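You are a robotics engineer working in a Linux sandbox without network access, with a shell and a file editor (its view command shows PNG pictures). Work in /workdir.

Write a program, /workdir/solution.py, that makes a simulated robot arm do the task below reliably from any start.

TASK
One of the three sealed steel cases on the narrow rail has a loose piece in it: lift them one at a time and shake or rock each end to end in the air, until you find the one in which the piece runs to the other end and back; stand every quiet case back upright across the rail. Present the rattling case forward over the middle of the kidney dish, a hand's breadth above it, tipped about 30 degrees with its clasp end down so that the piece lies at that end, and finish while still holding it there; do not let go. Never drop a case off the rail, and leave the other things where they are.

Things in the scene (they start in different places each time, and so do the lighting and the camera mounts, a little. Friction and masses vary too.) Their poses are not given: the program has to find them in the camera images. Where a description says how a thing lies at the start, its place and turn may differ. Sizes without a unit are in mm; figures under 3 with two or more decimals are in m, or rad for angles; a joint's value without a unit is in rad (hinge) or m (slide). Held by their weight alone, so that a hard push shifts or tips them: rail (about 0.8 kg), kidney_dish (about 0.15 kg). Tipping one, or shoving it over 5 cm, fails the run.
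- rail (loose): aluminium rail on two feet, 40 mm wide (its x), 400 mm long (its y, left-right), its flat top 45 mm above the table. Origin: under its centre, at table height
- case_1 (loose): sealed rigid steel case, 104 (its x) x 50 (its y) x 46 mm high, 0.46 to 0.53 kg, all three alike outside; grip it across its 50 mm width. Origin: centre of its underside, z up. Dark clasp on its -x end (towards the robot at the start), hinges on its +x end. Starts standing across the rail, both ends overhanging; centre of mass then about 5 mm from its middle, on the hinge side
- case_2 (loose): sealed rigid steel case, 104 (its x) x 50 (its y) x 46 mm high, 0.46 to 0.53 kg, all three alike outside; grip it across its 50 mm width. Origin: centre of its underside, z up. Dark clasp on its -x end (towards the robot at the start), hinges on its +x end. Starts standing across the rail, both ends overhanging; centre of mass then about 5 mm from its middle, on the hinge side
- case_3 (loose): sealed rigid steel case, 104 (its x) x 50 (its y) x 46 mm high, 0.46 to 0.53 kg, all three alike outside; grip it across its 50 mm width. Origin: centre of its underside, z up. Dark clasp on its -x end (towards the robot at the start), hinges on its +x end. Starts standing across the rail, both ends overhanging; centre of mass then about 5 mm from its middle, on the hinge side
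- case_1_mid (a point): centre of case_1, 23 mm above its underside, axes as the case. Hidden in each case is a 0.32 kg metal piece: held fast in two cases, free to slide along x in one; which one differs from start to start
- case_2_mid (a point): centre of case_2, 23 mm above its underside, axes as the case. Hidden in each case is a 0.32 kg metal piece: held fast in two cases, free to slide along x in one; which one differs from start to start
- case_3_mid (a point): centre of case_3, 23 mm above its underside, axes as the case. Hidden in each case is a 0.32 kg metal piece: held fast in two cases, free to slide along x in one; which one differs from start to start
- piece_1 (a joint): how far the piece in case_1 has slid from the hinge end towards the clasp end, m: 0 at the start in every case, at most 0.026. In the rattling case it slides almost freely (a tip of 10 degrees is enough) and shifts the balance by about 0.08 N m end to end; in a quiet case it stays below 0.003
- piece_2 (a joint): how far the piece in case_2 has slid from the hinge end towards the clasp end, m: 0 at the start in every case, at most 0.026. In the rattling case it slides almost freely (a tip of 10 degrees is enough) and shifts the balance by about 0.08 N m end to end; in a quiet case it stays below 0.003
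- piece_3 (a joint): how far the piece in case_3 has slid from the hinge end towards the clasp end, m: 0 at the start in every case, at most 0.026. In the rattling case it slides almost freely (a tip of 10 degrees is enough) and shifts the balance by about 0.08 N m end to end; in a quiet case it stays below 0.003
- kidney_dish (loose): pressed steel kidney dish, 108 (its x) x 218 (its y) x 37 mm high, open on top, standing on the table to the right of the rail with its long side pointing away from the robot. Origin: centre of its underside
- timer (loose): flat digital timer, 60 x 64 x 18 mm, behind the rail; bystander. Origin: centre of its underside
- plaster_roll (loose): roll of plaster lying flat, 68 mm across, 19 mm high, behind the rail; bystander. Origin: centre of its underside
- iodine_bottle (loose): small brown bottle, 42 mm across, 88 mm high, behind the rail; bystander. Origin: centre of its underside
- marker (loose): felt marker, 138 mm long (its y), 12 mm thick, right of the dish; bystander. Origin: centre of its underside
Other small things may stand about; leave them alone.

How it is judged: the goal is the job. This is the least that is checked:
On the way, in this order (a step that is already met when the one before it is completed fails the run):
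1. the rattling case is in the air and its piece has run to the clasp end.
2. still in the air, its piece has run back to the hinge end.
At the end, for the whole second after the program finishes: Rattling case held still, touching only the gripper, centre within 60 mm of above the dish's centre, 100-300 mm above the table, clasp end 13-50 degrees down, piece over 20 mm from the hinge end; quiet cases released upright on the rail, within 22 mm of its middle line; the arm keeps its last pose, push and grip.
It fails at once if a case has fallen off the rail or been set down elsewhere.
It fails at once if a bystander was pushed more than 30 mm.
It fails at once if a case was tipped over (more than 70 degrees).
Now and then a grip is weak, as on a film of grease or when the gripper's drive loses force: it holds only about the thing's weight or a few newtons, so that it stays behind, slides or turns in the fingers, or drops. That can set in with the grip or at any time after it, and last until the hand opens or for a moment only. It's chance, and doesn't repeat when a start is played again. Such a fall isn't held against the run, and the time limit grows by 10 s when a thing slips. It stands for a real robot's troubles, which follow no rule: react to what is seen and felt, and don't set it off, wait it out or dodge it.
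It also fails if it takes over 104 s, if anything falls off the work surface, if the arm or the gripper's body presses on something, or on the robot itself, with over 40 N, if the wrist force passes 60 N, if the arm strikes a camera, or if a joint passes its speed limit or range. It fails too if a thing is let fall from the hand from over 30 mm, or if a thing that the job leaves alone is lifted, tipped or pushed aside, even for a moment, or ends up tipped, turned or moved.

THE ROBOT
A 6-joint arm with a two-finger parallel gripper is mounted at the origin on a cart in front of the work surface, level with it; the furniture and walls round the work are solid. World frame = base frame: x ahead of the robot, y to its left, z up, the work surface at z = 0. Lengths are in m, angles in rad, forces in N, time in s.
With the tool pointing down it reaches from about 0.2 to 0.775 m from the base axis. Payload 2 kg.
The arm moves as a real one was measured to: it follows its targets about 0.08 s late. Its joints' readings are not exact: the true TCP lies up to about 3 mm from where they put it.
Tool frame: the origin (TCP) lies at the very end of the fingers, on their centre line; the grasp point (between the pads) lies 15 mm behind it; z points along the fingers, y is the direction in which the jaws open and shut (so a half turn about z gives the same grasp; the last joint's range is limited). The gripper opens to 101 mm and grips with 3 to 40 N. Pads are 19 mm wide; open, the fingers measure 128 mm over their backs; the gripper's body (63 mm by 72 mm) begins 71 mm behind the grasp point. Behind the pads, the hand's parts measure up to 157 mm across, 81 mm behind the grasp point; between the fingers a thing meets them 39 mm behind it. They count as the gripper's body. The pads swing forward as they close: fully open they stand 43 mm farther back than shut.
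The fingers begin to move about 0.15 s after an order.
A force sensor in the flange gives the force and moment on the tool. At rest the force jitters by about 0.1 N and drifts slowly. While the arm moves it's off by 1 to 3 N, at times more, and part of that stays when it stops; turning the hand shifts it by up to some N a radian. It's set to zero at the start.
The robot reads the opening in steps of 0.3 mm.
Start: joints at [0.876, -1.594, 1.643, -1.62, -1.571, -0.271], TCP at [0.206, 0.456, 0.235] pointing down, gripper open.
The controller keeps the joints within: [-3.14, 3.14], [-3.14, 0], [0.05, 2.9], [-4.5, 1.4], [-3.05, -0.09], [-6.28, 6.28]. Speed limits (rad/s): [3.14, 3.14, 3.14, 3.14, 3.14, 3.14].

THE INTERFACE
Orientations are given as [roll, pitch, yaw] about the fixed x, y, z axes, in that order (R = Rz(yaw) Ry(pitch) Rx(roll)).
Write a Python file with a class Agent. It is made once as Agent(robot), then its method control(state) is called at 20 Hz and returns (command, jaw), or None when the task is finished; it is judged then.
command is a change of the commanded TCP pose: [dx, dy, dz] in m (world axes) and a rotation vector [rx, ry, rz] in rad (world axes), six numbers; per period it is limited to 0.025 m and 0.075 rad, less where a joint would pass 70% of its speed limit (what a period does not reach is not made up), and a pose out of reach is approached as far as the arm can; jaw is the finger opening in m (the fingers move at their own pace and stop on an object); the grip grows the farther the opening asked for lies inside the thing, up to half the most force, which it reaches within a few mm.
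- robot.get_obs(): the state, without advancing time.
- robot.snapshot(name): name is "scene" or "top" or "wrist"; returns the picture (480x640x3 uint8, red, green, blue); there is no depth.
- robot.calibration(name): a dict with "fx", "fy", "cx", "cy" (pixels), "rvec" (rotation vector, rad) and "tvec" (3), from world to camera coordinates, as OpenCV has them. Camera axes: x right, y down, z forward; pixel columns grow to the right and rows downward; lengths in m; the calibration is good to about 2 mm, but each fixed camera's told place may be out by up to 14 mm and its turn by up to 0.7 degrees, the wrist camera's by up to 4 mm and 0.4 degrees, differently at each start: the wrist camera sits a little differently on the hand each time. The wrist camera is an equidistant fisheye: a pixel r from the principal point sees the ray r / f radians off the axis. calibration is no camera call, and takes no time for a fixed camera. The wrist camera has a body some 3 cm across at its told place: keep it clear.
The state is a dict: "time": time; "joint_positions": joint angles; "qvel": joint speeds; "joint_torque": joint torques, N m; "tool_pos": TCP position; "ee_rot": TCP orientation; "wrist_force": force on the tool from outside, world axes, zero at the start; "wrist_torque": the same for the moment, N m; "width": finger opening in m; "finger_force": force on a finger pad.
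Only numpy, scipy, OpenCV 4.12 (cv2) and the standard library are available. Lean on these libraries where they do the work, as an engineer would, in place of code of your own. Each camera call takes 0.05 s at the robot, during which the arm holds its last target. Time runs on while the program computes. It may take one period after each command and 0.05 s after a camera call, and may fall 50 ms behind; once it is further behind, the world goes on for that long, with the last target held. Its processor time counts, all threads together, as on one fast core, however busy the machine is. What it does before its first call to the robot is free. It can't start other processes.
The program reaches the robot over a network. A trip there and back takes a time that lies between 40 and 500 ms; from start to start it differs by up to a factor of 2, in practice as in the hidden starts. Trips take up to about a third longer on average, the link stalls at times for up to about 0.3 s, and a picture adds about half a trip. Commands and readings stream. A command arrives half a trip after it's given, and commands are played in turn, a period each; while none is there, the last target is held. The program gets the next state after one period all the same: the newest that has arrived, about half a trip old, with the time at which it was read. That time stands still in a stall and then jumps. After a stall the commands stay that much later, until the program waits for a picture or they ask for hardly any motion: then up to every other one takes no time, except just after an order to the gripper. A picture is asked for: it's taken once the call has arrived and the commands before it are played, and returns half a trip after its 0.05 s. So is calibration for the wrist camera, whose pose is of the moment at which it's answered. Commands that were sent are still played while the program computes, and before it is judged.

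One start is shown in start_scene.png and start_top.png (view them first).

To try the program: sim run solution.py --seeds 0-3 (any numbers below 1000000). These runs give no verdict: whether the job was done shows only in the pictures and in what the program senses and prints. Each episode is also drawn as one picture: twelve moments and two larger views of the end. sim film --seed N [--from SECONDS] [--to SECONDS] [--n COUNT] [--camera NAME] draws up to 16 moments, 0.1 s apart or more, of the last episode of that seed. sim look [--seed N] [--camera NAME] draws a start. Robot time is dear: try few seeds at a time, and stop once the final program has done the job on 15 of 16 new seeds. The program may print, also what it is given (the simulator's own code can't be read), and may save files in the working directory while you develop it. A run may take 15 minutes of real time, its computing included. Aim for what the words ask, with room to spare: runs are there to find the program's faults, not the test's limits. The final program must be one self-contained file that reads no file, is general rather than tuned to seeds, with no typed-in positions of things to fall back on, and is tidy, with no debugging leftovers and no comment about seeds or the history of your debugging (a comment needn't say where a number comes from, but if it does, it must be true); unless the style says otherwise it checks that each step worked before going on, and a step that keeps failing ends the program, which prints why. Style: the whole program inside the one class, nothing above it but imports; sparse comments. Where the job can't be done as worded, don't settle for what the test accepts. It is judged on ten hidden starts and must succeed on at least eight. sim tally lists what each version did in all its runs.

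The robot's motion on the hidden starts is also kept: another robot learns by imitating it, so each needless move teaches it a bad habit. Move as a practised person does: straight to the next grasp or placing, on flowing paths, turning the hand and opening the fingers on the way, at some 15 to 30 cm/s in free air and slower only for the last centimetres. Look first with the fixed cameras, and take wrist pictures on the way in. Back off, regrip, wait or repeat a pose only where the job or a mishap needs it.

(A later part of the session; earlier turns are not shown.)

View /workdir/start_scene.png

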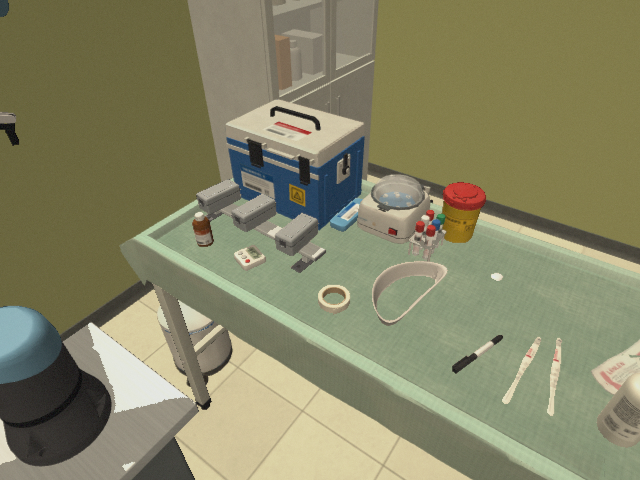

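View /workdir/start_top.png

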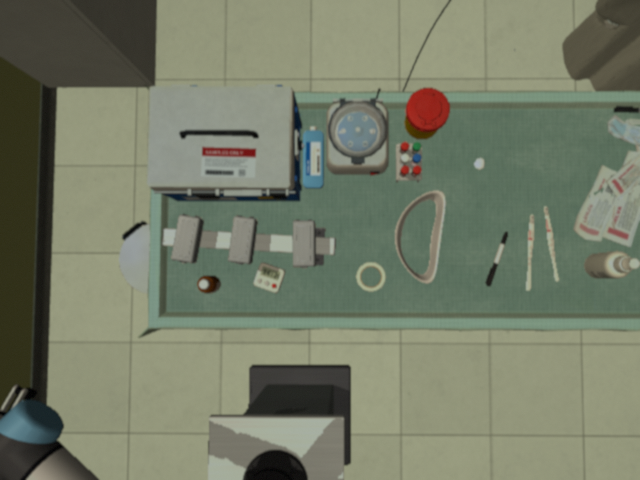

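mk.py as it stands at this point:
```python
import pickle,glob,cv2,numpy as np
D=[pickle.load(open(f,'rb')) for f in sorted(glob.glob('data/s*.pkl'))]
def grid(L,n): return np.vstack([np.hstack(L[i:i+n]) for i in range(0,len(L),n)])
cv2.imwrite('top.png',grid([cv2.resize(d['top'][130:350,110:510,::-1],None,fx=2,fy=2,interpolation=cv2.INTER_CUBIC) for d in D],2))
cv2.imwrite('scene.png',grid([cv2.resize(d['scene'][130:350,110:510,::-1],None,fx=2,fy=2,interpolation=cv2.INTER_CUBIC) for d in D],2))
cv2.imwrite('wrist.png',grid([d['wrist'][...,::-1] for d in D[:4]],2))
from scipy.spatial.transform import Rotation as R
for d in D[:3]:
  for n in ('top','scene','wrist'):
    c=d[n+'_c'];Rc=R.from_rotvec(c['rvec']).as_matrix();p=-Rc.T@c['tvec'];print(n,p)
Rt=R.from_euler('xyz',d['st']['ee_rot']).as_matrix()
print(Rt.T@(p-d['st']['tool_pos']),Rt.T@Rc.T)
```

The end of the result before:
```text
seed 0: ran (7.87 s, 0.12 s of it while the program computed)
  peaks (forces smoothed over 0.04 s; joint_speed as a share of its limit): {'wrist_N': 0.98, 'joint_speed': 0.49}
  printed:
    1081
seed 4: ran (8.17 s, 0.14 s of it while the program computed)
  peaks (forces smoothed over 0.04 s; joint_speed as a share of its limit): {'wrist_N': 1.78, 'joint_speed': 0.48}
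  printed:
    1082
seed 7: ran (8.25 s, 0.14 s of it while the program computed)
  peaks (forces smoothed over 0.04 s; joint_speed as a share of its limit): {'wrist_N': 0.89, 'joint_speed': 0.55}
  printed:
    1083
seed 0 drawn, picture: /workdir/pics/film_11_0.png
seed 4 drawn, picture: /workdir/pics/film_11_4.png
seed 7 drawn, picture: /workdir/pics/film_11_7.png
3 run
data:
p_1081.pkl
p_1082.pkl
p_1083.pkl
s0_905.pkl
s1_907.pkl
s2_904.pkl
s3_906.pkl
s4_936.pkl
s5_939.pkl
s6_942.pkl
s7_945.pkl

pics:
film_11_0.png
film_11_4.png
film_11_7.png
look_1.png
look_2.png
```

```bash
cd /workdir; cat > t2.py <<'E'
import pickle,glob,cv2,numpy as np
L=[];G=[]
for f in sorted(glob.glob('data/p_*.pkl')):
    log,pics=pickle.load(open(f,'rb'))
    for n,im,c,o,t in pics[1:]:
        L.append(im[...,::-1]);print(o['time'],o['tool_pos'],abs(o['qvel']).max())
def grid(L,n): return np.vstack([np.hstack(L[i:i+n]) for i in range(0,len(L),n)])
cv2.imwrite('a.png',grid(L,3))
cv2.imwrite('b.png',cv2.resize(L[4][60:400,120:520],None,fx=3,fy=3,interpolation=cv2.INTER_CUBIC))
for l in log[::5]: print(round(l['time'],2),l['cmd'].round(4),l['tool_pos'].round(4),l['wrist_force'].round(2),l['wrist_torque'].round(3),l['width'])
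E
python3 t2.py
```

View /workdir/a.png

View /workdir/b.png

```text
3.4333 [0.51400105 0.1959967  0.14198695] 0.0016851292224137728
4.9083 [0.486004   0.0759766  0.14200742] 0.0016212485527073207
6.3583 [ 0.45999703 -0.07002239  0.14199717] 0.0014665647195855175
3.4917 [0.5440028  0.14599645 0.14199193] 0.0015185572044982322
5.1333 [0.52600315 0.02796573 0.14200682] 0.0026507939826010346
6.6417 [ 0.49999807 -0.10402027  0.14200197] 0.0013490165114960109
3.55 [0.48199935 0.11399688 0.1419895 ] 0.0011890811534531268
5.1083 [ 0.47199973 -0.02002025  0.14199643] 0.0021627319593096857
6.6667 [ 0.4559953  -0.14402175  0.14199892] 0.0014959378769575473
0.0 [ 0.2058  0.4555  0.2529 -1.9929  0.    ] [0.2056 0.4558 0.235 ] [0. 0. 0.] [ 0.012 -0.004 -0.011] 0.10082
0.61 [ 0.2139  0.4455  0.2502 -1.9344  0.    ] [0.2057 0.4557 0.235 ] [-0.24  0.1  -0.14] [ 0.01   0.022 -0.004] 0.10082
0.87 [ 0.2329  0.422   0.2438 -1.7972  0.    ] [0.2108 0.4493 0.2332] [-1.2   0.52 -0.49] [ 0.05   0.038 -0.004] 0.08662
1.12 [ 0.2613  0.3869  0.2343 -1.5928  0.    ] [0.227  0.4293 0.2278] [-0.09  0.38 -0.92] [0.048 0.035 0.005] 0.084916
1.37 [ 0.2965  0.3433  0.2224 -1.3384  0.    ] [0.2531 0.3972 0.2191] [-1.56  0.02 -0.3 ] [0.053 0.053 0.006] 0.084916
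1.62 [ 0.3358  0.2948  0.2092 -1.0553  0.    ] [0.2868 0.3556 0.2078] [-2.26  1.36  0.71] [ 0.044  0.055 -0.004] 0.084916
1.87 [ 0.3757  0.2455  0.1958 -0.7673  0.    ] [0.3252 0.3081 0.1948] [-3.03  0.74 -0.19] [0.038 0.054 0.011] 0.084916
2.11 [ 0.4129  0.1994  0.1832 -0.4986  0.    ] [0.3639 0.2603 0.1817] [-1.6   0.62 -0.08] [ 0.028  0.044 -0.017] 0.084916
2.37 [ 0.4443  0.1606  0.1727 -0.2719  0.    ] [0.4034 0.2114 0.1685] [-2.64  2.02 -0.38] [ 0.026  0.044 -0.041] 0.084916
2.62 [ 0.4673  0.1322  0.1649 -0.1061  0.    ] [0.4366 0.1703 0.1573] [-2.66  0.57  0.34] [ 0.017  0.047 -0.037] 0.084916
2.87 [ 0.4799  0.1166  0.1607 -0.0152  0.    ] [0.462  0.1388 0.1487] [-2.74  0.91 -0.33] [-0.015  0.061 -0.038] 0.084916
3.11 [0.482 0.114 0.16  0.    0.   ] [0.4771 0.12   0.1436] [-3.02 -0.62 -0.16] [-0.029  0.065 -0.037] 0.084916
3.89 [ 0.4808  0.0983  0.16   -0.0163  0.    ] [0.482 0.114 0.142] [-3.71  0.55  0.22] [ 0.017  0.103 -0.043] 0.084916
4.14 [ 0.477   0.047   0.16   -0.0698  0.    ] [0.4813 0.105  0.142 ] [-4.54  0.44  0.18] [ 0.119  0.095 -0.053] 0.084916
4.39 [ 0.4732 -0.0043  0.16   -0.1233  0.    ] [0.4781 0.0613 0.142 ] [-3.44  1.17 -0.1 ] [ 0.086  0.081 -0.047] 0.084916
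4.64 [ 0.472  -0.02    0.16   -0.1396  0.    ] [0.4741 0.0074 0.142 ] [-4.19  0.55 -0.54] [-0.067  0.09  -0.033] 0.084916
5.38 [ 0.4709 -0.0283  0.16   -0.1349  0.    ] [ 0.472 -0.02   0.142] [-3.49  0.69  0.04] [ 0.015  0.089 -0.032] 0.084916
5.64 [ 0.4654 -0.0712  0.16   -0.1108  0.    ] [ 0.4715 -0.0239  0.142 ] [-2.74  1.54 -0.45] [ 0.136  0.051 -0.041] 0.084916
5.89 [ 0.4589 -0.1219  0.16   -0.0823  0.    ] [ 0.4672 -0.0576  0.142 ] [-3.5   1.69  0.32] [ 0.077  0.071 -0.031] 0.084916
6.14 [ 0.456  -0.144   0.16   -0.0698  0.    ] [ 0.4605 -0.1095  0.142 ] [-4.75  0.34 -0.21] [-0.042  0.088 -0.037] 0.084916
```

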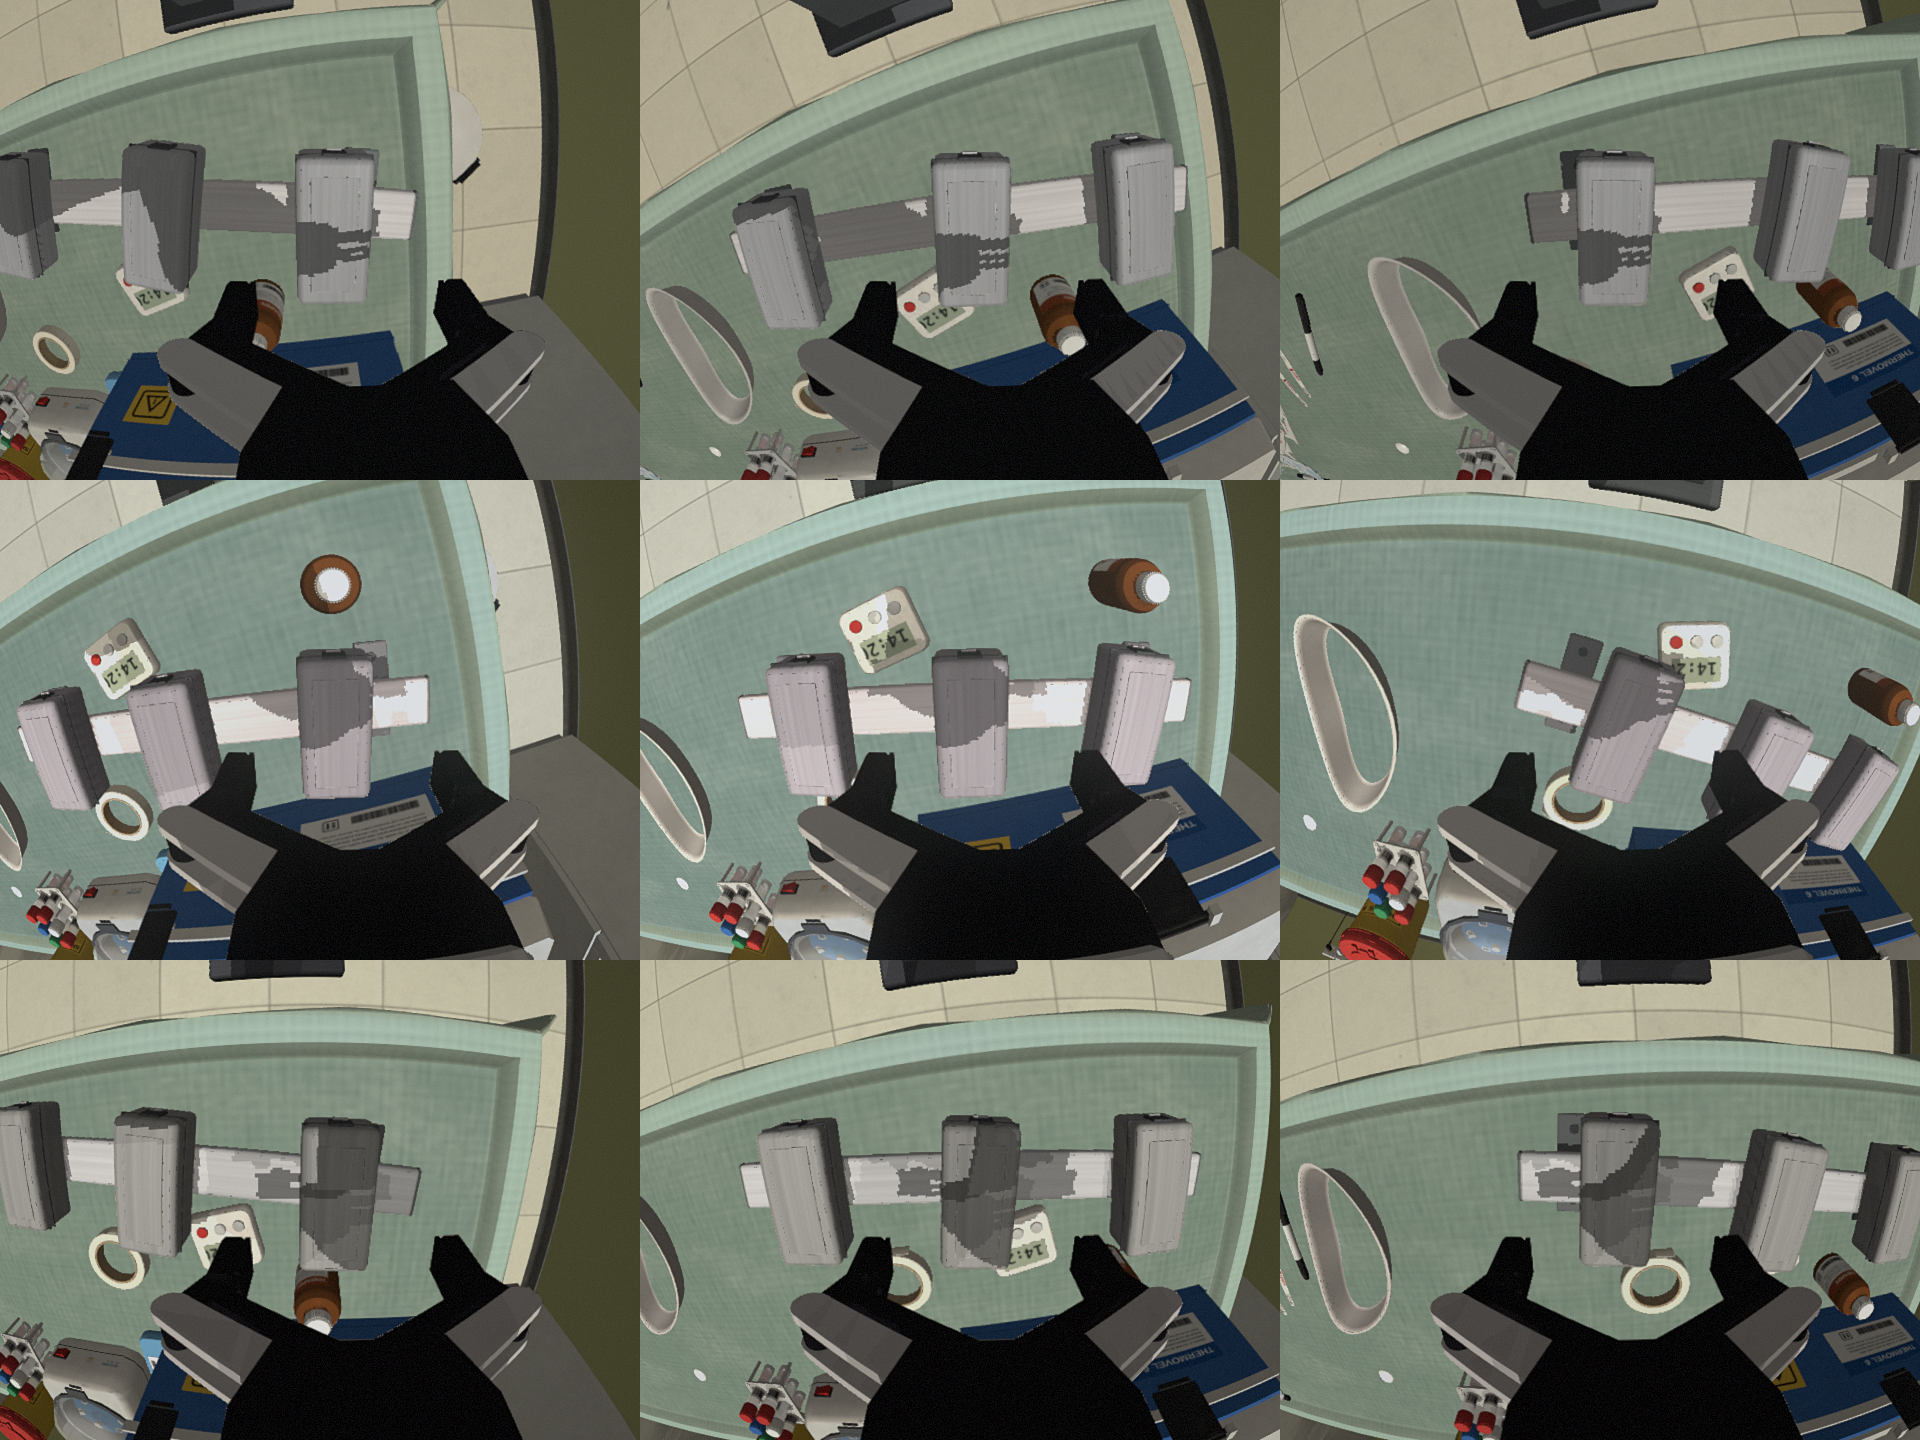

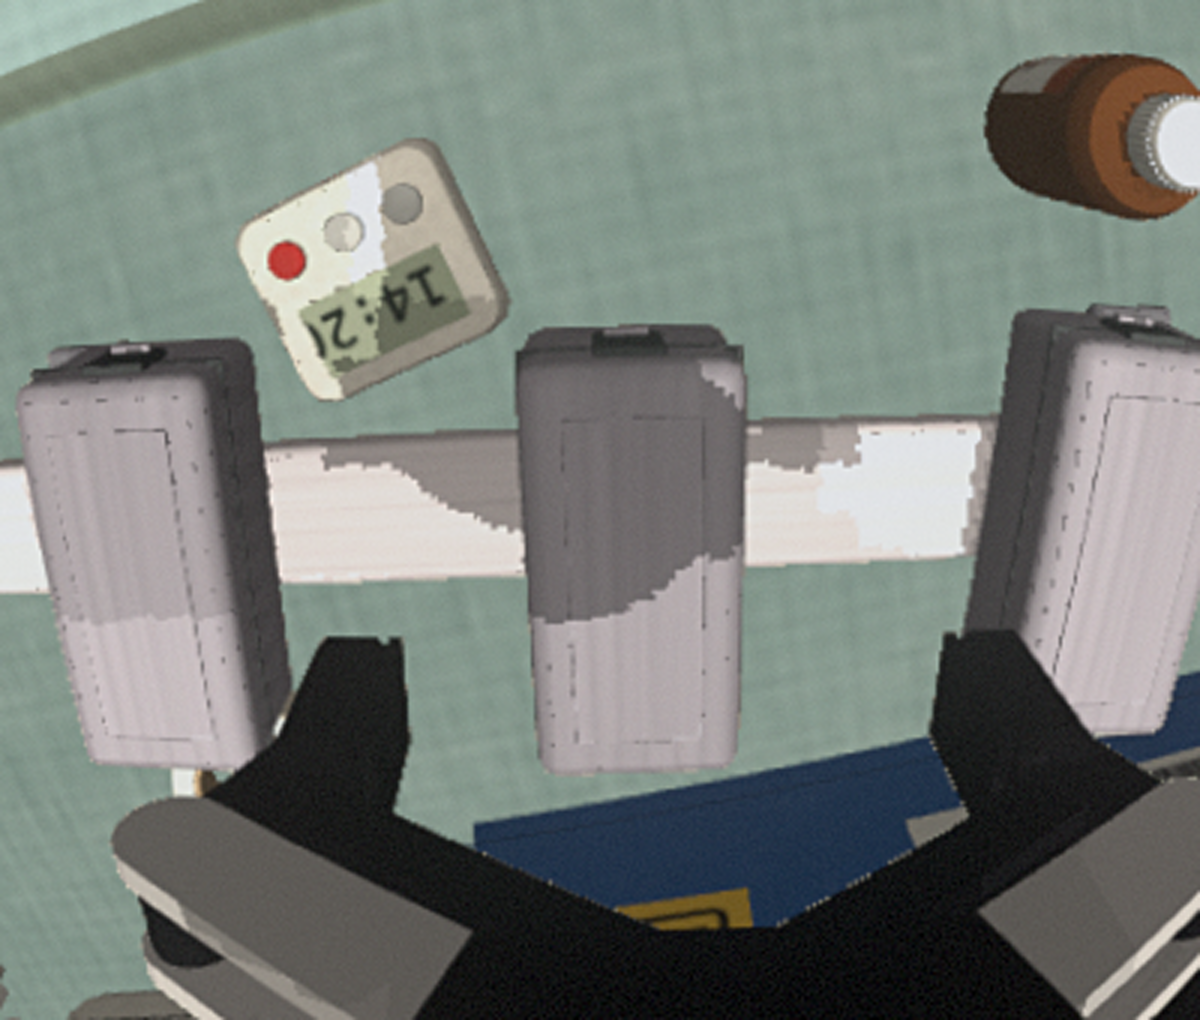

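```bash
cd /workdir; cat > fit.py <<'E'
import numpy as np, cv2
from scipy.spatial.transform import Rotation as Rot
class F:
    HALF=np.array([.052,.025,.023]); ROUND=.004
    @staticmethod
    def project(view, pts):
        q = (pts - view["pos"]) @ view["R"]
        r = np.hypot(q[..., 0], q[..., 1]) + 1e-9
        scale = np.arctan2(r, q[..., 2]) / r if view["fisheye"] else 1 / q[..., 2]
        return (q[..., :2] * scale[..., None] * view["f"] + view["c"]).astype(np.float32)
    def sample(self, view, layer, pts):
        uv = self.project(view, pts)
        return cv2.remap(view[layer], uv, None, cv2.INTER_LINEAR, borderMode=cv2.BORDER_REPLICATE)
    def mkview(self,img,c,fish):
        R=Rot.from_rotvec(c['rvec']).as_matrix().T
        v=dict(R=R,pos=-R@c['tvec'],f=np.array([c['fx'],c['fy']]),c=np.array([c['cx'],c['cy']]),fisheye=fish)
        log=np.log(cv2.GaussianBlur(img.astype(np.float32),(0,0),.8)+4)
        green=log[...,1]-(log[...,0]+log[...,2])/2
        blue=log[...,2]-log[...,0]
        lit=log.mean(2)
        cloth=(green>.08)&(abs(blue)<.45)&(lit>3.8)
        g0,b0=np.median(green[cloth]),np.median(blue[cloth])
        steel=np.clip((g0-green-.02)/.07,0,1)*np.clip((.4-abs(blue-b0))/.15,0,1)
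        v['steel']=steel.astype('f4');v['lit']=lit
        return v
    def outline(self, view, pose):
        R = Rot.from_euler("ZYX", pose[3:]).as_matrix()
        core = self.HALF - self.ROUND
        eye = (view["pos"] - pose[:3]) @ R
        pts, normals = [], []
        for i, j, k in ((0, 1, 2), (1, 2, 0), (2, 0, 1)):
            for a in (-1, 1):
                for b in (-1, 1):
                    if (a * eye[j] > core[j]) == (b * eye[k] > core[k]):
                        continue
                    p = np.zeros((int(core[i] / .0015), 3))
                    p[:, i], p[:, j], p[:, k] = np.linspace(-core[i], core[i], len(p)), a * core[j], b * core[k]
                    n = np.cross(np.eye(3)[i], p[0] - eye)
                    n *= np.sign(n @ p[0]) / np.linalg.norm(n)
                    pts.append(p + self.ROUND * n)
                    normals.append(np.tile(n, (len(p), 1)))
        return np.vstack(pts) @ R.T, np.vstack(normals) @ R.T
    def fit(self, view, guess, spread, reach=(.016,.012,.008,.005,.003,.003)):
        pose=np.array(guess,float)
        for r in reach:
            arm,n=self.outline(view,pose)
            s=np.arange(-r-.001,r+.0011,.0005)
            pts=(pose[:3]+arm)[:,None]+s[:,None]*n[:,None]
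            steel,lit=self.sample(view,'steel',pts),self.sample(view,'lit',pts)
            edge=np.maximum(steel[:,:-4]-steel[:,4:],0)+.4*np.minimum(abs(lit[:,:-4]-lit[:,4:])/.3,1)*steel[:,:-4]
            edge*=(np.minimum(lit[:,:-4],lit[:,4:])>3.3)
            s=s[2:-2]
            best=(edge*(1-.3*(s/r)**2)).argmax(1)
            near=edge**2*(abs(s-s[best][:,None])<.0016)
            d=(near@s)/(near.sum(1)+1e-9);w=np.clip(edge.max(1)-.2,0,.7)
            axes=np.array([[0,0,1],Rot.from_euler('Z',pose[3]).apply([0,1,0]),Rot.from_euler('ZY',pose[3:5]).apply([1,0,0])])
            J=np.c_[n,np.cross(arm,n)@axes.T]
            step=np.zeros(6)
            for _ in range(5):
                W=w/(1+((d-J@step)/(r/3))**2)/.003**2
                step=np.linalg.solve((J.T*W)@J+np.diag(1/spread**2),(J.T*W)@d+(guess-pose)/spread**2)
            pose+=step
        return pose,np.mean((w>.05)&(abs(d-J@step)<.0015))
E
cat > t3.py <<'E'
import pickle,glob,cv2,numpy as np,time
from fit import *
f=F();L=[];G=[]
for fn in sorted(glob.glob('data/p_*.pkl')):
    log,pics=pickle.load(open(fn,'rb'))
    gs=[np.r_[o['tool_pos'][0]+.01,o['tool_pos'][1],.068,(o['ee_rot'][2])%(2*np.pi)-np.pi,0,0] for n,im,c,o,t in pics[1:]]
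    for k,(n,im,c,o,t) in enumerate(pics[1:]):
        t0=time.process_time();v=f.mkview(im,c,True);t1=time.process_time();out=im[...,::-1].copy()
        for j,g in enumerate(gs):
            p,q=f.fit(v,g,np.array([.02,.02,1e-4,.2,1e-4,1e-4]))
            print(k,j,(p[:3]*1000).round(1),np.degrees(p[3]).round(1),round(q,2),((p-g)[:2]*1000).round(1))
            for u in f.project(v,p[:3]+f.outline(v,p)[0]): cv2.circle(out,tuple(int(x*16) for x in u),8,(0,0,255),-1,cv2.LINE_AA,4)
        L.append(out[100:360]);G.append((v['steel'][100:360]*255).astype('u1'))
    print(t1-t0,time.process_time()-t1)
def grid(L,n): return np.vstack([np.hstack(L[i:i+n]) for i in range(0,len(L),n)])
cv2.imwrite('a.png',np.vstack([grid(L,3),cv2.cvtColor(grid(G,3),cv2.COLOR_GRAY2BGR)]))
E
python3 t3.py
```

View /workdir/a.png

```text
0 0 [516.  194.8  68. ] -8.1 0.92 [-8.  -1.2]
0 1 [489.6  70.8  68. ] -18.4 0.96 [-6.4 -5.2]
0 2 [463.5 -76.5  68. ] -16.8 0.61 [-6.5 -6.5]
1 0 [516.3 195.9  68. ] -8.0 0.91 [-7.7 -0.1]
1 1 [489.8  72.7  68. ] -18.1 0.95 [-6.2 -3.3]
1 2 [463.7 -74.6  68. ] -15.7 0.9 [-6.3 -4.6]
2 0 [515.6 196.1  68. ] -5.6 0.59 [-8.4  0.1]
2 1 [489.8  74.9  68. ] -17.9 0.93 [-6.2 -1. ]
2 2 [463.8 -70.9  68. ] -15.9 0.96 [-6.2 -0.9]
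0.011056536000000006 0.01992668200000003
0 0 [560.5 142.4  68. ] -14.2 0.98 [ 6.5 -3.6]
0 1 [542.7  22.7  68. ] -9.2 0.74 [ 6.6 -5.2]
0 2 [518.2 -94.8  68. ] -10.3 0.86 [8.2 9.2]
1 0 [559.9 142.3  68. ] -14.2 0.78 [ 5.9 -3.7]
1 1 [541.8  22.7  68. ] -10.0 0.99 [ 5.7 -5.2]
1 2 [ 517.3 -107.4   68. ] 10.3 0.29 [ 7.3 -3.4]
2 0 [558.4 140.4  68. ] -14.2 0.8 [ 4.4 -5.6]
2 1 [541.5  23.   68. ] -9.2 0.72 [ 5.5 -5. ]
2 2 [ 515.6 -109.2   68. ] 10.9 0.28 [ 5.6 -5.2]
0.012048124999999965 0.02193417199999992
0 0 [490.9 115.7  68. ] -2.0 0.93 [-1.1  1.7]
0 1 [480.2 -20.6  68. ] -9.7 0.99 [-1.8 -0.5]
0 2 [ 461.5 -146.8   68. ] -5.5 0.79 [-4.4 -2.8]
1 0 [490.7 118.1  68. ] -1.5 1.0 [-1.3  4.1]
1 1 [479.6 -18.6  68. ] -9.1 0.98 [-2.4  1.4]
1 2 [ 461.4 -144.5   68. ] -5.8 0.98 [-4.6 -0.5]
2 0 [490.5 119.   68. ] -0.1 0.78 [-1.5  5. ]
2 1 [479.8 -16.1  68. ] -9.0 0.81 [-2.2  3.9]
2 2 [ 461.3 -142.7   68. ] -5.4 0.95 [-4.7  1.3]
0.010630205999999864 0.022205572000000062
```

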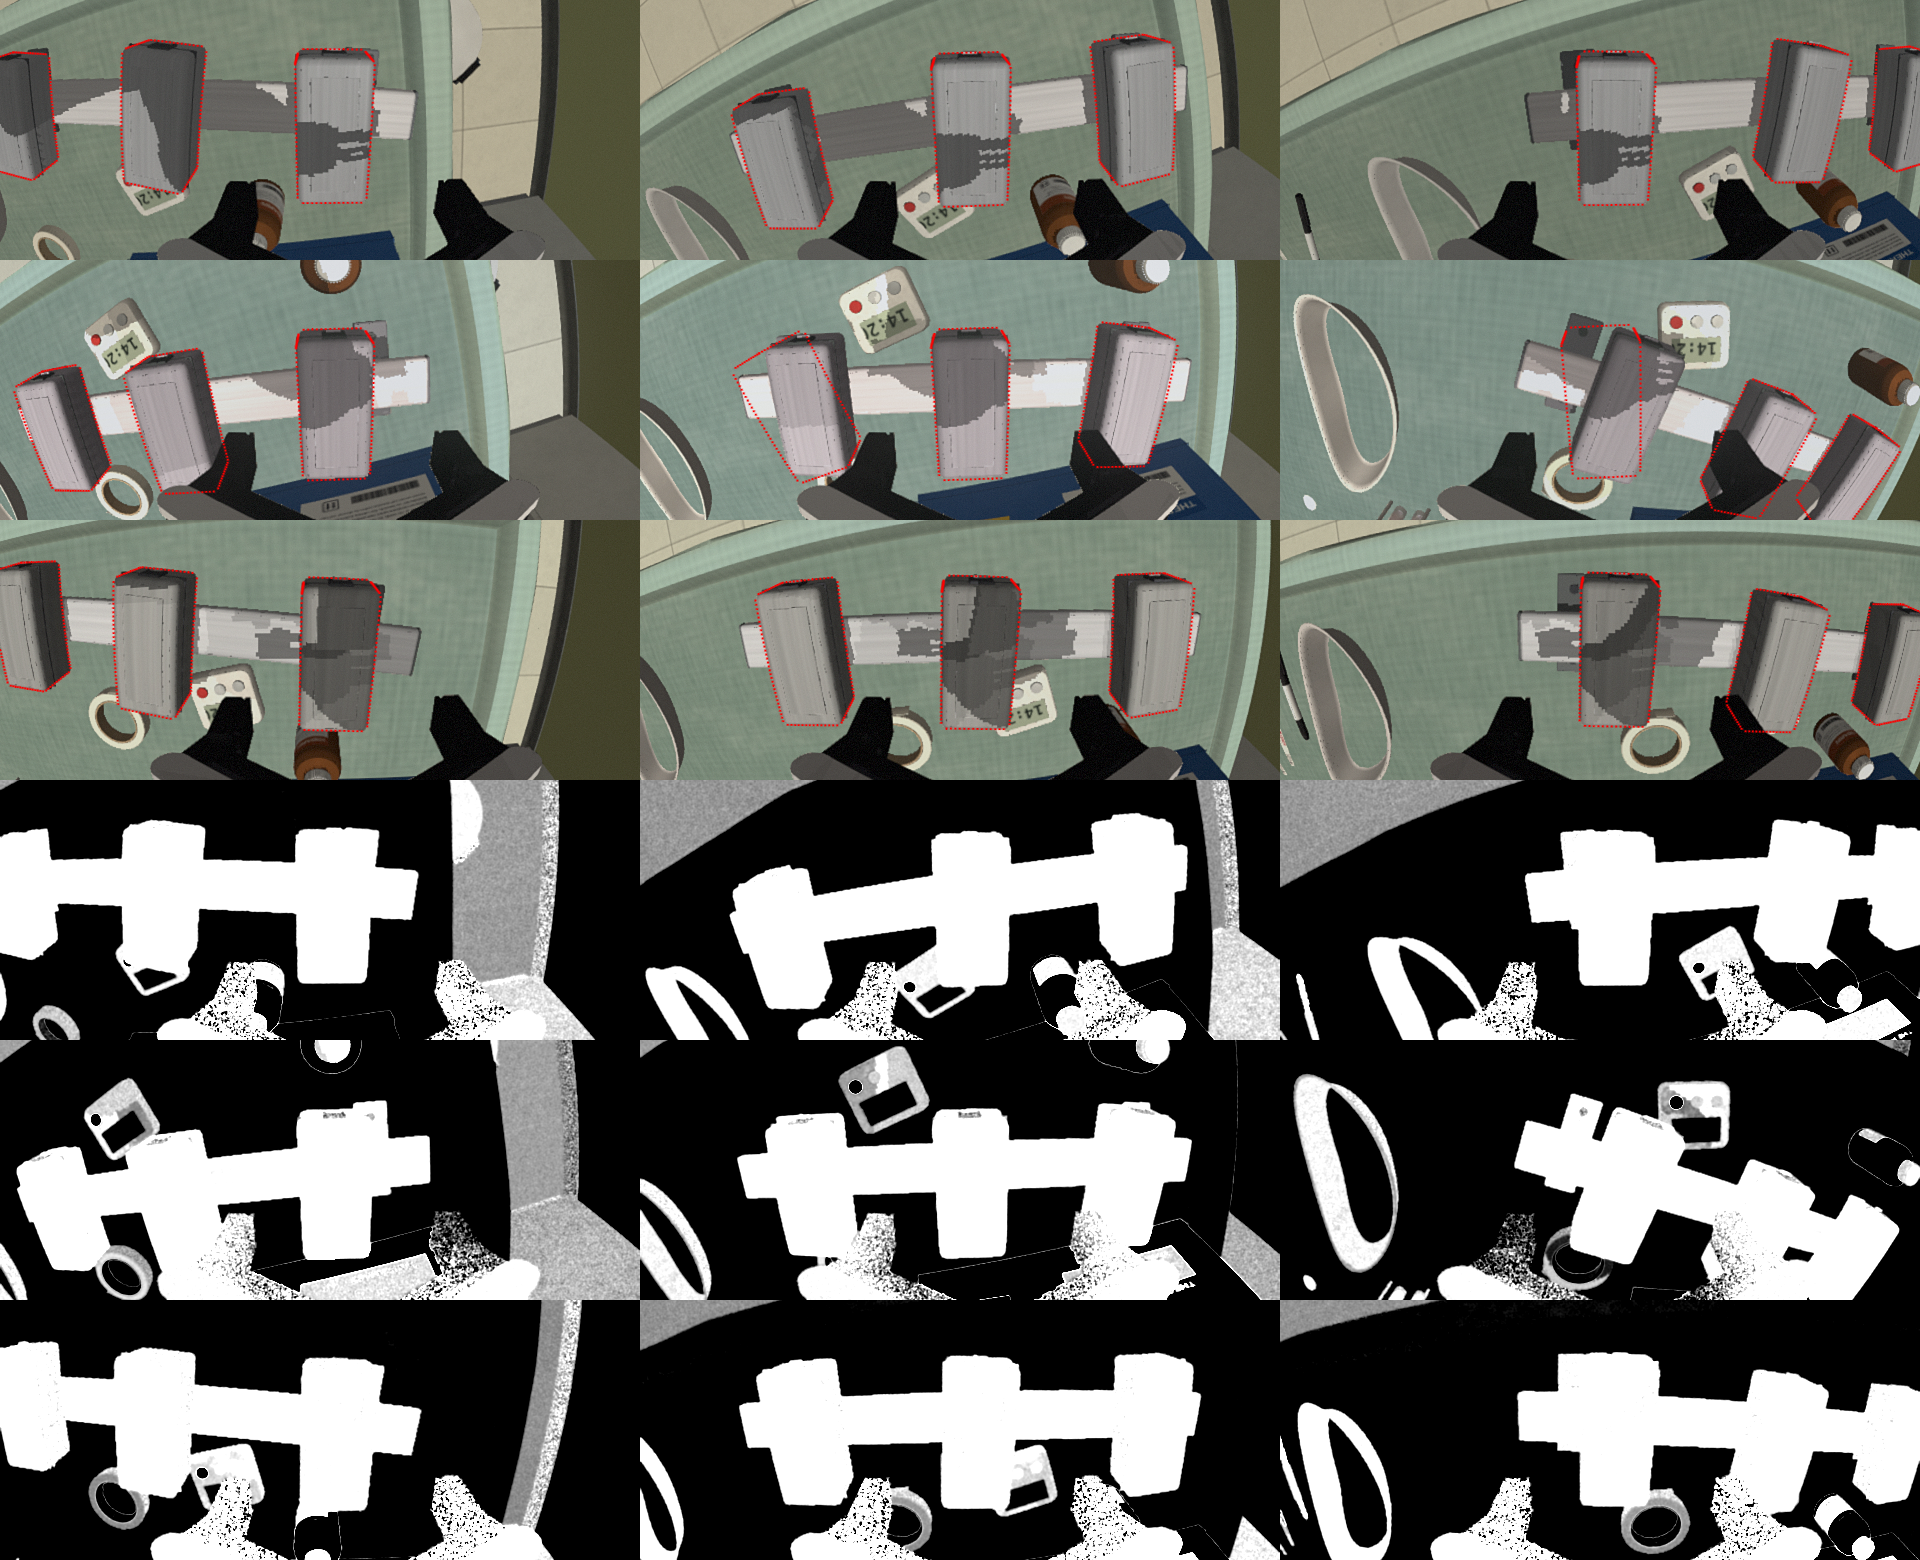

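```bash
cd /workdir; cat > solution.py <<'E'
import cv2
import numpy as np
from scipy.spatial.transform import Rotation as Rot


class Agent:
    """A pose is [x, y, z, yaw, pitch, roll] of a case's centre; the hand's pose is that of the case it would hold."""

    DT = 0.05
    HALF = np.array([0.052, 0.025, 0.023])
    ROUND = 0.004
    REST_Z = 0.045 + 0.023
    TIP = 0.018
    OPEN, SHUT = 0.078, 0.035
    LIFT = 0.06
    ROCK = np.radians(18)
    CELL = 0.002
    UPRIGHT = np.array([0.02, 0.02, 1e-4, 0.2, 1e-4, 1e-4])

    class Failure(Exception):
        pass

    def __init__(self, robot):
        self.robot = robot
        self.jaw = self.OPEN
        self.job = self.run()

    def control(self, state):
        self.state = state
        try:
            return next(self.job), self.jaw
        except StopIteration:
            return None
        except self.Failure as why:
            print("stopped:", why)
            return None

    def run(self):
        self.pose = self.measured()
        self.mount = self.wrist_mount()
        self.cases, self.dish = self.survey(self.look("top"))
        yield from self.glide((self.cases[0] + self.up(0.08), 2.7, 0))
        yield from self.wait(0.1)
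        view = self.look("wrist")
        seen, q = self.locate(view, self.cases[0])
        shift = (seen - self.cases[0]) * [1, 1, 0, 0, 0, 0]
        print('shift', shift, q)
        self.cases = [self.locate(view, c + shift)[0] for c in self.cases]
        self.dish += shift[:2]
        for i in range(3):
            c = self.cases[i]
            self.tag = 'reach'
            if i == 0:
                yield from self.glide((c + self.up(0.05), 0.5, 0), (c, 0.8, 0.45))
            else:
                yield from self.glide((self.pose + self.up(0.055), 0.6, 0), (c + self.up(0.055), 0.9, 0.3), (c, 0.7, 0.25))
            self.tag = 'close'
            self.jaw = self.SHUT
            for _ in range(40):
                yield np.zeros(6)
                if self.state["finger_force"] > 12:
                    break
            self.tag = 'rock'
            top = c + self.up(self.LIFT)
            tip = np.array([0, 0, 0, 0, self.ROCK, 0])
            yield from self.glide((top, 0.8, 0), (top - tip, 0.7, 0), (top + tip, 1.2, -0.15), (top, 0.7, -0.15))
            yield from self.wait(0.1)
            view = self.look("wrist")
            p, q = self.fit(view, top, np.array([0.01, 0.01, 0.01, 0.05, 0.2, 0.02]))
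            print('in hand', ((p - top) * [1000, 1000, 1000, 57, 57, 57]).round(1), q)
            if i < 2:
                p, q = self.locate(view, self.cases[i + 1])
                print('next', ((p - self.cases[i + 1]) * [1000, 1000, 1000, 57, 57, 57]).round(1), q)
                self.cases[i + 1] = p
            self.tag = 'down'
            yield from self.glide((c, 0.9, 0))
            self.tag = 'open'
            self.jaw = self.OPEN
            for _ in range(40):
                yield np.zeros(6)
                if self.state["width"] > 0.058:
                    break

    # Motion

    @staticmethod
    def up(height):
        return np.array([0, 0, height, 0, 0, 0])

    @staticmethod
    def turn(pose):
        return Rot.from_euler("ZYX", pose[3:])

    def measured(self):
        turn = Rot.from_euler("xyz", self.state["ee_rot"]) * Rot.from_euler("y", np.pi)
        return np.r_[self.state["tool_pos"] + turn.apply([0, 0, self.TIP]), turn.as_euler("ZYX")]

    def step(self, pose):
        old, new = self.turn(self.pose), self.turn(pose)
        shift = pose[:3] - self.pose[:3] + old.apply([0, 0, self.TIP]) - new.apply([0, 0, self.TIP])
        self.pose = pose
        return np.r_[shift, (new * old.inv()).as_rotvec()]

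    def glide(self, *legs):
        """Each leg is (pose, duration, overlap with the leg before); overlapping legs blend into one curve."""
        changes = np.diff([self.pose] + [leg[0] for leg in legs], axis=0)
        lengths = np.array([leg[1] for leg in legs])
        ends = np.cumsum([leg[1] - leg[2] for leg in legs])
        start = self.pose
        for t in np.arange(self.DT, ends.max() + 0.99 * self.DT, self.DT):
            phase = np.clip((t - ends) / lengths + 1, 0, 1)
            yield self.step(start + (1 - np.cos(np.pi * phase)) / 2 @ changes)

    def wait(self, seconds):
        for _ in range(round(seconds / self.DT)):
            yield np.zeros(6)

    # Vision

    def camera(self, name):
        cal = self.robot.calibration(name)
        R = Rot.from_rotvec(cal["rvec"]).as_matrix().T
        return {"R": R, "pos": -R @ cal["tvec"], "fisheye": name == "wrist",
                "f": np.array([cal["fx"], cal["fy"]]), "c": np.array([cal["cx"], cal["cy"]])}

    def wrist_mount(self):
        cam = self.camera("wrist")
        hand = self.turn(self.pose).as_matrix()
        return dict(cam, R=hand.T @ cam["R"], pos=hand.T @ (cam["pos"] - self.pose[:3]))

    def look(self, name):
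        image = self.robot.snapshot(name)
        self.state = self.robot.get_obs()
        if name == "wrist":
            pose = self.measured()
            hand = self.turn(pose).as_matrix()
            view = dict(self.mount, R=hand @ self.mount["R"], pos=pose[:3] + hand @ self.mount["pos"])
        else:
            view = self.camera(name)
        # Log colour ratios tell bare metal from the green cloth in light and shadow alike.
        r, g, b = cv2.split(np.log(cv2.GaussianBlur(image.astype(np.float32), (0, 0), 0.8) + 4))
        green, blue, light = g - (r + b) / 2, b - r, (r + g + b) / 3
        cloth = (green > 0.09) & (abs(blue) < 0.45) & (light > 3.8)
        if not cloth.any():
            raise self.Failure(f"the {name} camera does not show the work surface")
        metal = np.clip((np.median(green[cloth]) - green - 0.02) / 0.07, 0, 1)
        metal *= np.clip((0.4 - abs(blue - np.median(blue[cloth]))) / 0.15, 0, 1)
        return dict(view, metal=metal, light=light)

    @staticmethod
    def project(view, points):
        q = (points - view["pos"]) @ view["R"]
        r = np.hypot(q[..., 0], q[..., 1]) + 1e-9
        scale = np.arctan2(r, q[..., 2]) / r if view["fisheye"] else 1 / q[..., 2]
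        return (q[..., :2] * scale[..., None] * view["f"] + view["c"]).astype(np.float32)

    def sample(self, view, layer, points):
        return cv2.remap(view[layer], self.project(view, points), None, cv2.INTER_LINEAR)

    def plan_view(self, view, height):
        """The metal map on a level plane within the arm's reach, and the place of each of its cells."""
        x, y = np.meshgrid(np.arange(0.25, 0.78, self.CELL), np.arange(-0.6, 0.45, self.CELL), indexing="ij")
        grid = np.dstack([x, y, np.full_like(x, height)])
        return self.sample(view, "metal", grid), grid

    def survey(self, view):
        metal, grid = self.plan_view(view, self.REST_Z + 0.01)
        x, y = np.mgrid[-36:37, -36:37] * self.CELL
        yaws = np.radians(np.arange(-28, 29, 7))
        scores = []
        for yaw in yaws:
            u, v = abs(x * np.cos(yaw) + y * np.sin(yaw)), abs(y * np.cos(yaw) - x * np.sin(yaw))
            body = (u < 0.052) & (v < 0.026)
            ends = body & (u > 0.026)
            margin = (u > 0.028) & (u < 0.064) & (v < 0.042) & ((u > 0.055) | (v > 0.029))
            kernel = (body / body.sum() + ends / ends.sum()) / 2 - margin / margin.sum()
            scores.append(cv2.filter2D(metal, -1, kernel))
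        best, which = np.max(scores, axis=0), np.argmax(scores, axis=0)
        _, labels, stats, _ = cv2.connectedComponentsWithStats((metal > 0.5).astype(np.uint8))
        found = []
        for _ in range(7):
            row, col = np.unravel_index(best.argmax(), best.shape)
            found.append((best[row, col], np.r_[grid[row, col, :2], self.REST_Z, yaws[which[row, col]], 0, 0]))
            cv2.circle(best, (int(col), int(row)), 35, -1, -1)
        rows = []
        for trio in combinations(sorted(found, key=lambda f: -f[1][1]), 3):
            a, b, c = (f[1][:2] for f in trio)
            span = np.linalg.norm(a - c)
            bend = abs(np.linalg.det([b - a, c - a])) / span
            if 0.17 < span < 0.36 and bend < 0.025 and abs(a[0] - c[0]) < 0.45 * span:
                rows.append((sum(f[0] for f in trio), [f[1] for f in trio]))
        if not rows:
            raise self.Failure("three cases in a row are not to be seen")
        cases = [self.locate(view, c)[0] for c in max(rows, key=lambda row: row[0])[1]]
        return cases, self.find_dish(view)

    def find_dish(self, view):
        metal, grid = self.plan_view(view, 0.035)
        contours, tree = cv2.findContours((metal > 0.5).astype(np.uint8), cv2.RETR_CCOMP, cv2.CHAIN_APPROX_NONE)
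        found = []
        for contour, (_, _, _, parent) in zip(contours, tree[0]):
            (col, row), size, _ = cv2.minAreaRect(contour)
            size = np.sort(size) * self.CELL
            found.append((np.abs(size - ([0.108, 0.218] if parent < 0 else [0.075, 0.18])).sum(), row, col, size,parent))
        found.sort(key=lambda f:f[0])
        print(found[:3])
        error, row, col = found[0][:3]
        return grid[0, 0, :2] + np.array([row, col]) * self.CELL

    def outline(self, view, pose):
        """Points on a case's silhouette, relative to its centre, and their outward normals."""
        R = self.turn(pose).as_matrix()
        core = self.HALF - self.ROUND
        eye = (view["pos"] - pose[:3]) @ R
        points, normals = [], []
        for (i, j, k), a, b in product(((0, 1, 2), (1, 2, 0), (2, 0, 1)), (-1, 1), (-1, 1)):
            if (a * eye[j] > core[j]) == (b * eye[k] > core[k]):
                continue
            edge = np.zeros((int(core[i] / 0.0015), 3))
            edge[:, i], edge[:, j], edge[:, k] = np.linspace(-core[i], core[i], len(edge)), a * core[j], b * core[k]
            normal = np.zeros(3)
            normal[j], normal[k] = eye[k] - edge[0, k], edge[0, j] - eye[j]
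            normal *= np.sign(normal @ edge[0]) / np.linalg.norm(normal)
            points.append(edge + self.ROUND * normal)
            normals.append(np.tile(normal, (len(edge), 1)))
        return np.vstack(points) @ R.T, np.vstack(normals) @ R.T

    def fit(self, view, guess, spread):
        """Pulls a case's silhouette onto the picture's edges; returns the pose and the share of it that matches."""
        pose = guess.copy()
        for reach in (0.016, 0.012, 0.008, 0.005, 0.003, 0.003):
            arm, normal = self.outline(view, pose)
            s = np.arange(-reach - 0.001, reach + 0.0011, 0.0005)
            points = (pose[:3] + arm)[:, None] + s[:, None] * normal[:, None]
            metal, light = self.sample(view, "metal", points), self.sample(view, "light", points)
            edge = np.maximum(metal[:, :-4] - metal[:, 4:], 0)
            edge += 0.4 * np.minimum(abs(light[:, :-4] - light[:, 4:]) / 0.3, 1) * metal[:, :-4]
            edge *= np.minimum(light[:, :-4], light[:, 4:]) > 3.3
            s = s[2:-2]
            peak = s[(edge * (1 - 0.3 * (s / reach) ** 2)).argmax(axis=1)]
            near = edge ** 2 * (abs(s - peak[:, None]) < 0.0016)
            gap = near @ s / (near.sum(axis=1) + 1e-9)
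            trust = np.clip(edge.max(axis=1) - 0.2, 0, 0.7)
            axes = np.array([[0, 0, 1], [-np.sin(pose[3]), np.cos(pose[3]), 0], self.turn(pose).apply([1, 0, 0])])
            J = np.c_[normal, np.cross(arm, normal) @ axes.T]
            change = np.zeros(6)
            for _ in range(5):
                JW = J.T * trust / (1 + (3 * (gap - J @ change) / reach) ** 2) / 0.003 ** 2
                change = np.linalg.solve(JW @ J + np.diag(spread ** -2), JW @ gap + (guess - pose) / spread ** 2)
            pose += change
        return pose, np.mean((trust > 0.05) & (abs(gap - J @ change) < 0.0015))

    def locate(self, view, guess):
        best = self.fit(view, guess, self.UPRIGHT)
        for dy, dyaw in ((0, -0.25), (0, 0.25), (0.015, 0), (-0.015, 0)):
            if best[1] < 0.85:
                other = self.fit(view, guess + [0, dy, 0, dyaw, 0, 0], self.UPRIGHT)
                best = max(best, other, key=lambda f: f[1])
        return best
E
sed -i 's/^import cv2/from itertools import combinations, product\n\nimport cv2/' solution.py
cat > devtail.py <<'E'


import pickle, os, time
Base = Agent
class Agent(Base):
    def __init__(self, robot):
        self.log, self.pics, self.tag = [], [], ''
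        outer = self
        class R:
            def get_obs(s): return robot.get_obs()
            def calibration(s, n):
                c = robot.calibration(n); outer.cal[n] = c; return c
            def snapshot(s, n):
                im = robot.snapshot(n); outer.pics.append((n, im, robot.get_obs(), len(outer.log))); return im
        self.cal = {}
        super().__init__(R())
    def control(self, state):
        try:
            out = super().control(state)
        except Exception:
            import traceback; traceback.print_exc(file=__import__('sys').stdout); out = None
        g, names = self.job, []
        while g is not None and g.gi_frame is not None:
            names.append(g.gi_code.co_name); g = g.gi_yieldfrom
        self.log.append(dict(state, cmd=self.pose.copy(), jaw=self.jaw, tag=self.tag + '/'.join(names[1:])))
        if out is None:
            f = 'data/r_%d.pkl' % os.getpid()
            pickle.dump((self.log, self.pics, self.cal), open(f, 'wb')); print(f)
        return out
E
cat > t4.py <<'E'
import pickle,glob,numpy as np,time
from solution import Agent
np.set_printoptions(suppress=True,precision=3,linewidth=200)
for f in sorted(glob.glob('data/s*.pkl')):
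    d=pickle.load(open(f,'rb'))
    class R:
        def get_obs(s): return d['st']
        def calibration(s,n): return d[n+'_c']
        def snapshot(s,n): return d[n]
    a=Agent(R());t=time.process_time();v=a.look('top');c,dish=a.survey(v);t=time.process_time()-t
    print(f,round(t,2),[x[[0,1,3]] for x in c],[round(a.locate(v,x)[1],2) for x in c],dish)
E
python3 t4.py | sed 's/np.float64//g;s/array//g;s/np.int32//g'
```

```text
[((0.0019094619750976427), 137.20352172851562, 139.06149291992188, ([0.077, 0.18 ]), (14)), ((0.004884353637695335), 137.39276123046875, 137.0936279296875, ([0.11 , 0.221]), (-1)), ((0.13199999999999998), 251.5, 207.0, ([0.05 , 0.144]), (-1))]
data/s0_905.pkl 0.26 [([ 0.496,  0.134, -0.271]), ([ 0.472,  0.007, -0.244]), ([ 0.452, -0.118, -0.131])] [(0.66), (0.71), (0.72)] [ 0.524 -0.322]
[((0.0010211029052734494), 153.73342895507812, 132.06491088867188, ([0.109, 0.218]), (-1)), ((0.005359611511230447), 153.176513671875, 133.58706665039062, ([0.075, 0.175]), (16)), ((0.09974907302856444), 254.84259033203125, 364.4902038574219, ([0.025, 0.13 ]), (21))]
data/s1_907.pkl 0.14 [([0.44 , 0.196, 0.166]), ([0.466, 0.062, 0.203]), ([ 0.484, -0.044,  0.175])] [(0.77), (0.76), (0.76)] [ 0.557 -0.336]
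[((0.0022916412353515547), 153.2959747314453, 164.64608764648438, ([0.076, 0.179]), (16)), ((0.005567993164062507), 154.02122497558594, 163.7078094482422, ([0.111, 0.221]), (-1)), ((0.126), 250.5, 204.5, ([0.054, 0.146]), (-1))]
data/s2_904.pkl 0.15 [([ 0.525,  0.199, -0.146]), ([ 0.498,  0.076, -0.324]), ([ 0.471, -0.069, -0.279])] [(0.66), (0.72), (0.72)] [ 0.557 -0.271]
[((0.0018347930908203108), 156.953857421875, 141.8307647705078, ([0.075, 0.179]), (17)), ((0.005453140258789069), 157.95785522460938, 140.8271026611328, ([0.11 , 0.221]), (-1)), ((0.12199999999999998), 249.0, 199.0, ([0.06 , 0.144]), (-1))]
data/s3_906.pkl 0.15 [([ 0.461,  0.164, -0.07 ]), ([0.471, 0.031, 0.042]), ([ 0.472, -0.084,  0.148])] [(0.61), (0.74), (0.67)] [ 0.564 -0.316]
[((0.002154258728027339), 150.93243408203125, 129.9053955078125, ([0.109, 0.217]), (-1)), ((0.0064286880493164), 149.91893005371094, 131.48648071289062, ([0.074, 0.174]), (8)), ((0.10147901153564452), 254.58705139160156, 356.0235900878906, ([0.025, 0.129]), (18))]
data/s4_936.pkl 0.14 [([ 0.555,  0.148, -0.261]), ([ 0.536,  0.028, -0.194]), ([ 0.511, -0.088, -0.203])] [(0.73), (0.84), (0.64)] [ 0.552 -0.34 ]
[((0.0020000000000000018), 131.0, 99.0, ([0.108, 0.216]), (-1)), ((0.007779457092285155), 130.6657257080078, 101.78668212890625, ([0.077, 0.174]), (28)), ((0.12199999999999998), 248.0, 204.0, ([0.064, 0.14 ]), (-1))]
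data/s5_939.pkl 0.15 [([ 0.508,  0.103, -0.221]), ([ 0.498, -0.007, -0.152]), ([ 0.489, -0.132, -0.022])] [(0.7), (0.83), (0.62)] [ 0.512 -0.402]
[((0.001715019226074213), 157.85977172851562, 134.53359985351562, ([0.075, 0.178]), (20)), ((0.0030546188354492188), 159.03170776367188, 133.48284912109375, ([0.111, 0.219]), (-1)), ((0.11999999999999998), 248.5, 203.0, ([0.062, 0.144]), (-1))]
data/s6_942.pkl 0.14 [([ 0.519,  0.147, -0.09 ]), ([0.51 , 0.009, 0.043]), ([ 0.5  , -0.095,  0.026])] [(0.72), (0.66), (0.6)] [ 0.566 -0.331]
[((0.002367332458496074), 145.10430908203125, 90.81318664550781, ([0.075, 0.178]), (15)), ((0.0024021530151367293), 145.4037628173828, 87.9867935180664, ([0.11 , 0.219]), (-1)), ((0.12599999999999997), 250.0, 205.0, ([0.056, 0.144]), (-1))]
data/s7_945.pkl 0.14 [([ 0.492,  0.117, -0.029]), ([ 0.483, -0.018, -0.176]), ([ 0.465, -0.144, -0.105])] [(0.68), (0.66), (0.58)] [ 0.54  -0.418]
```

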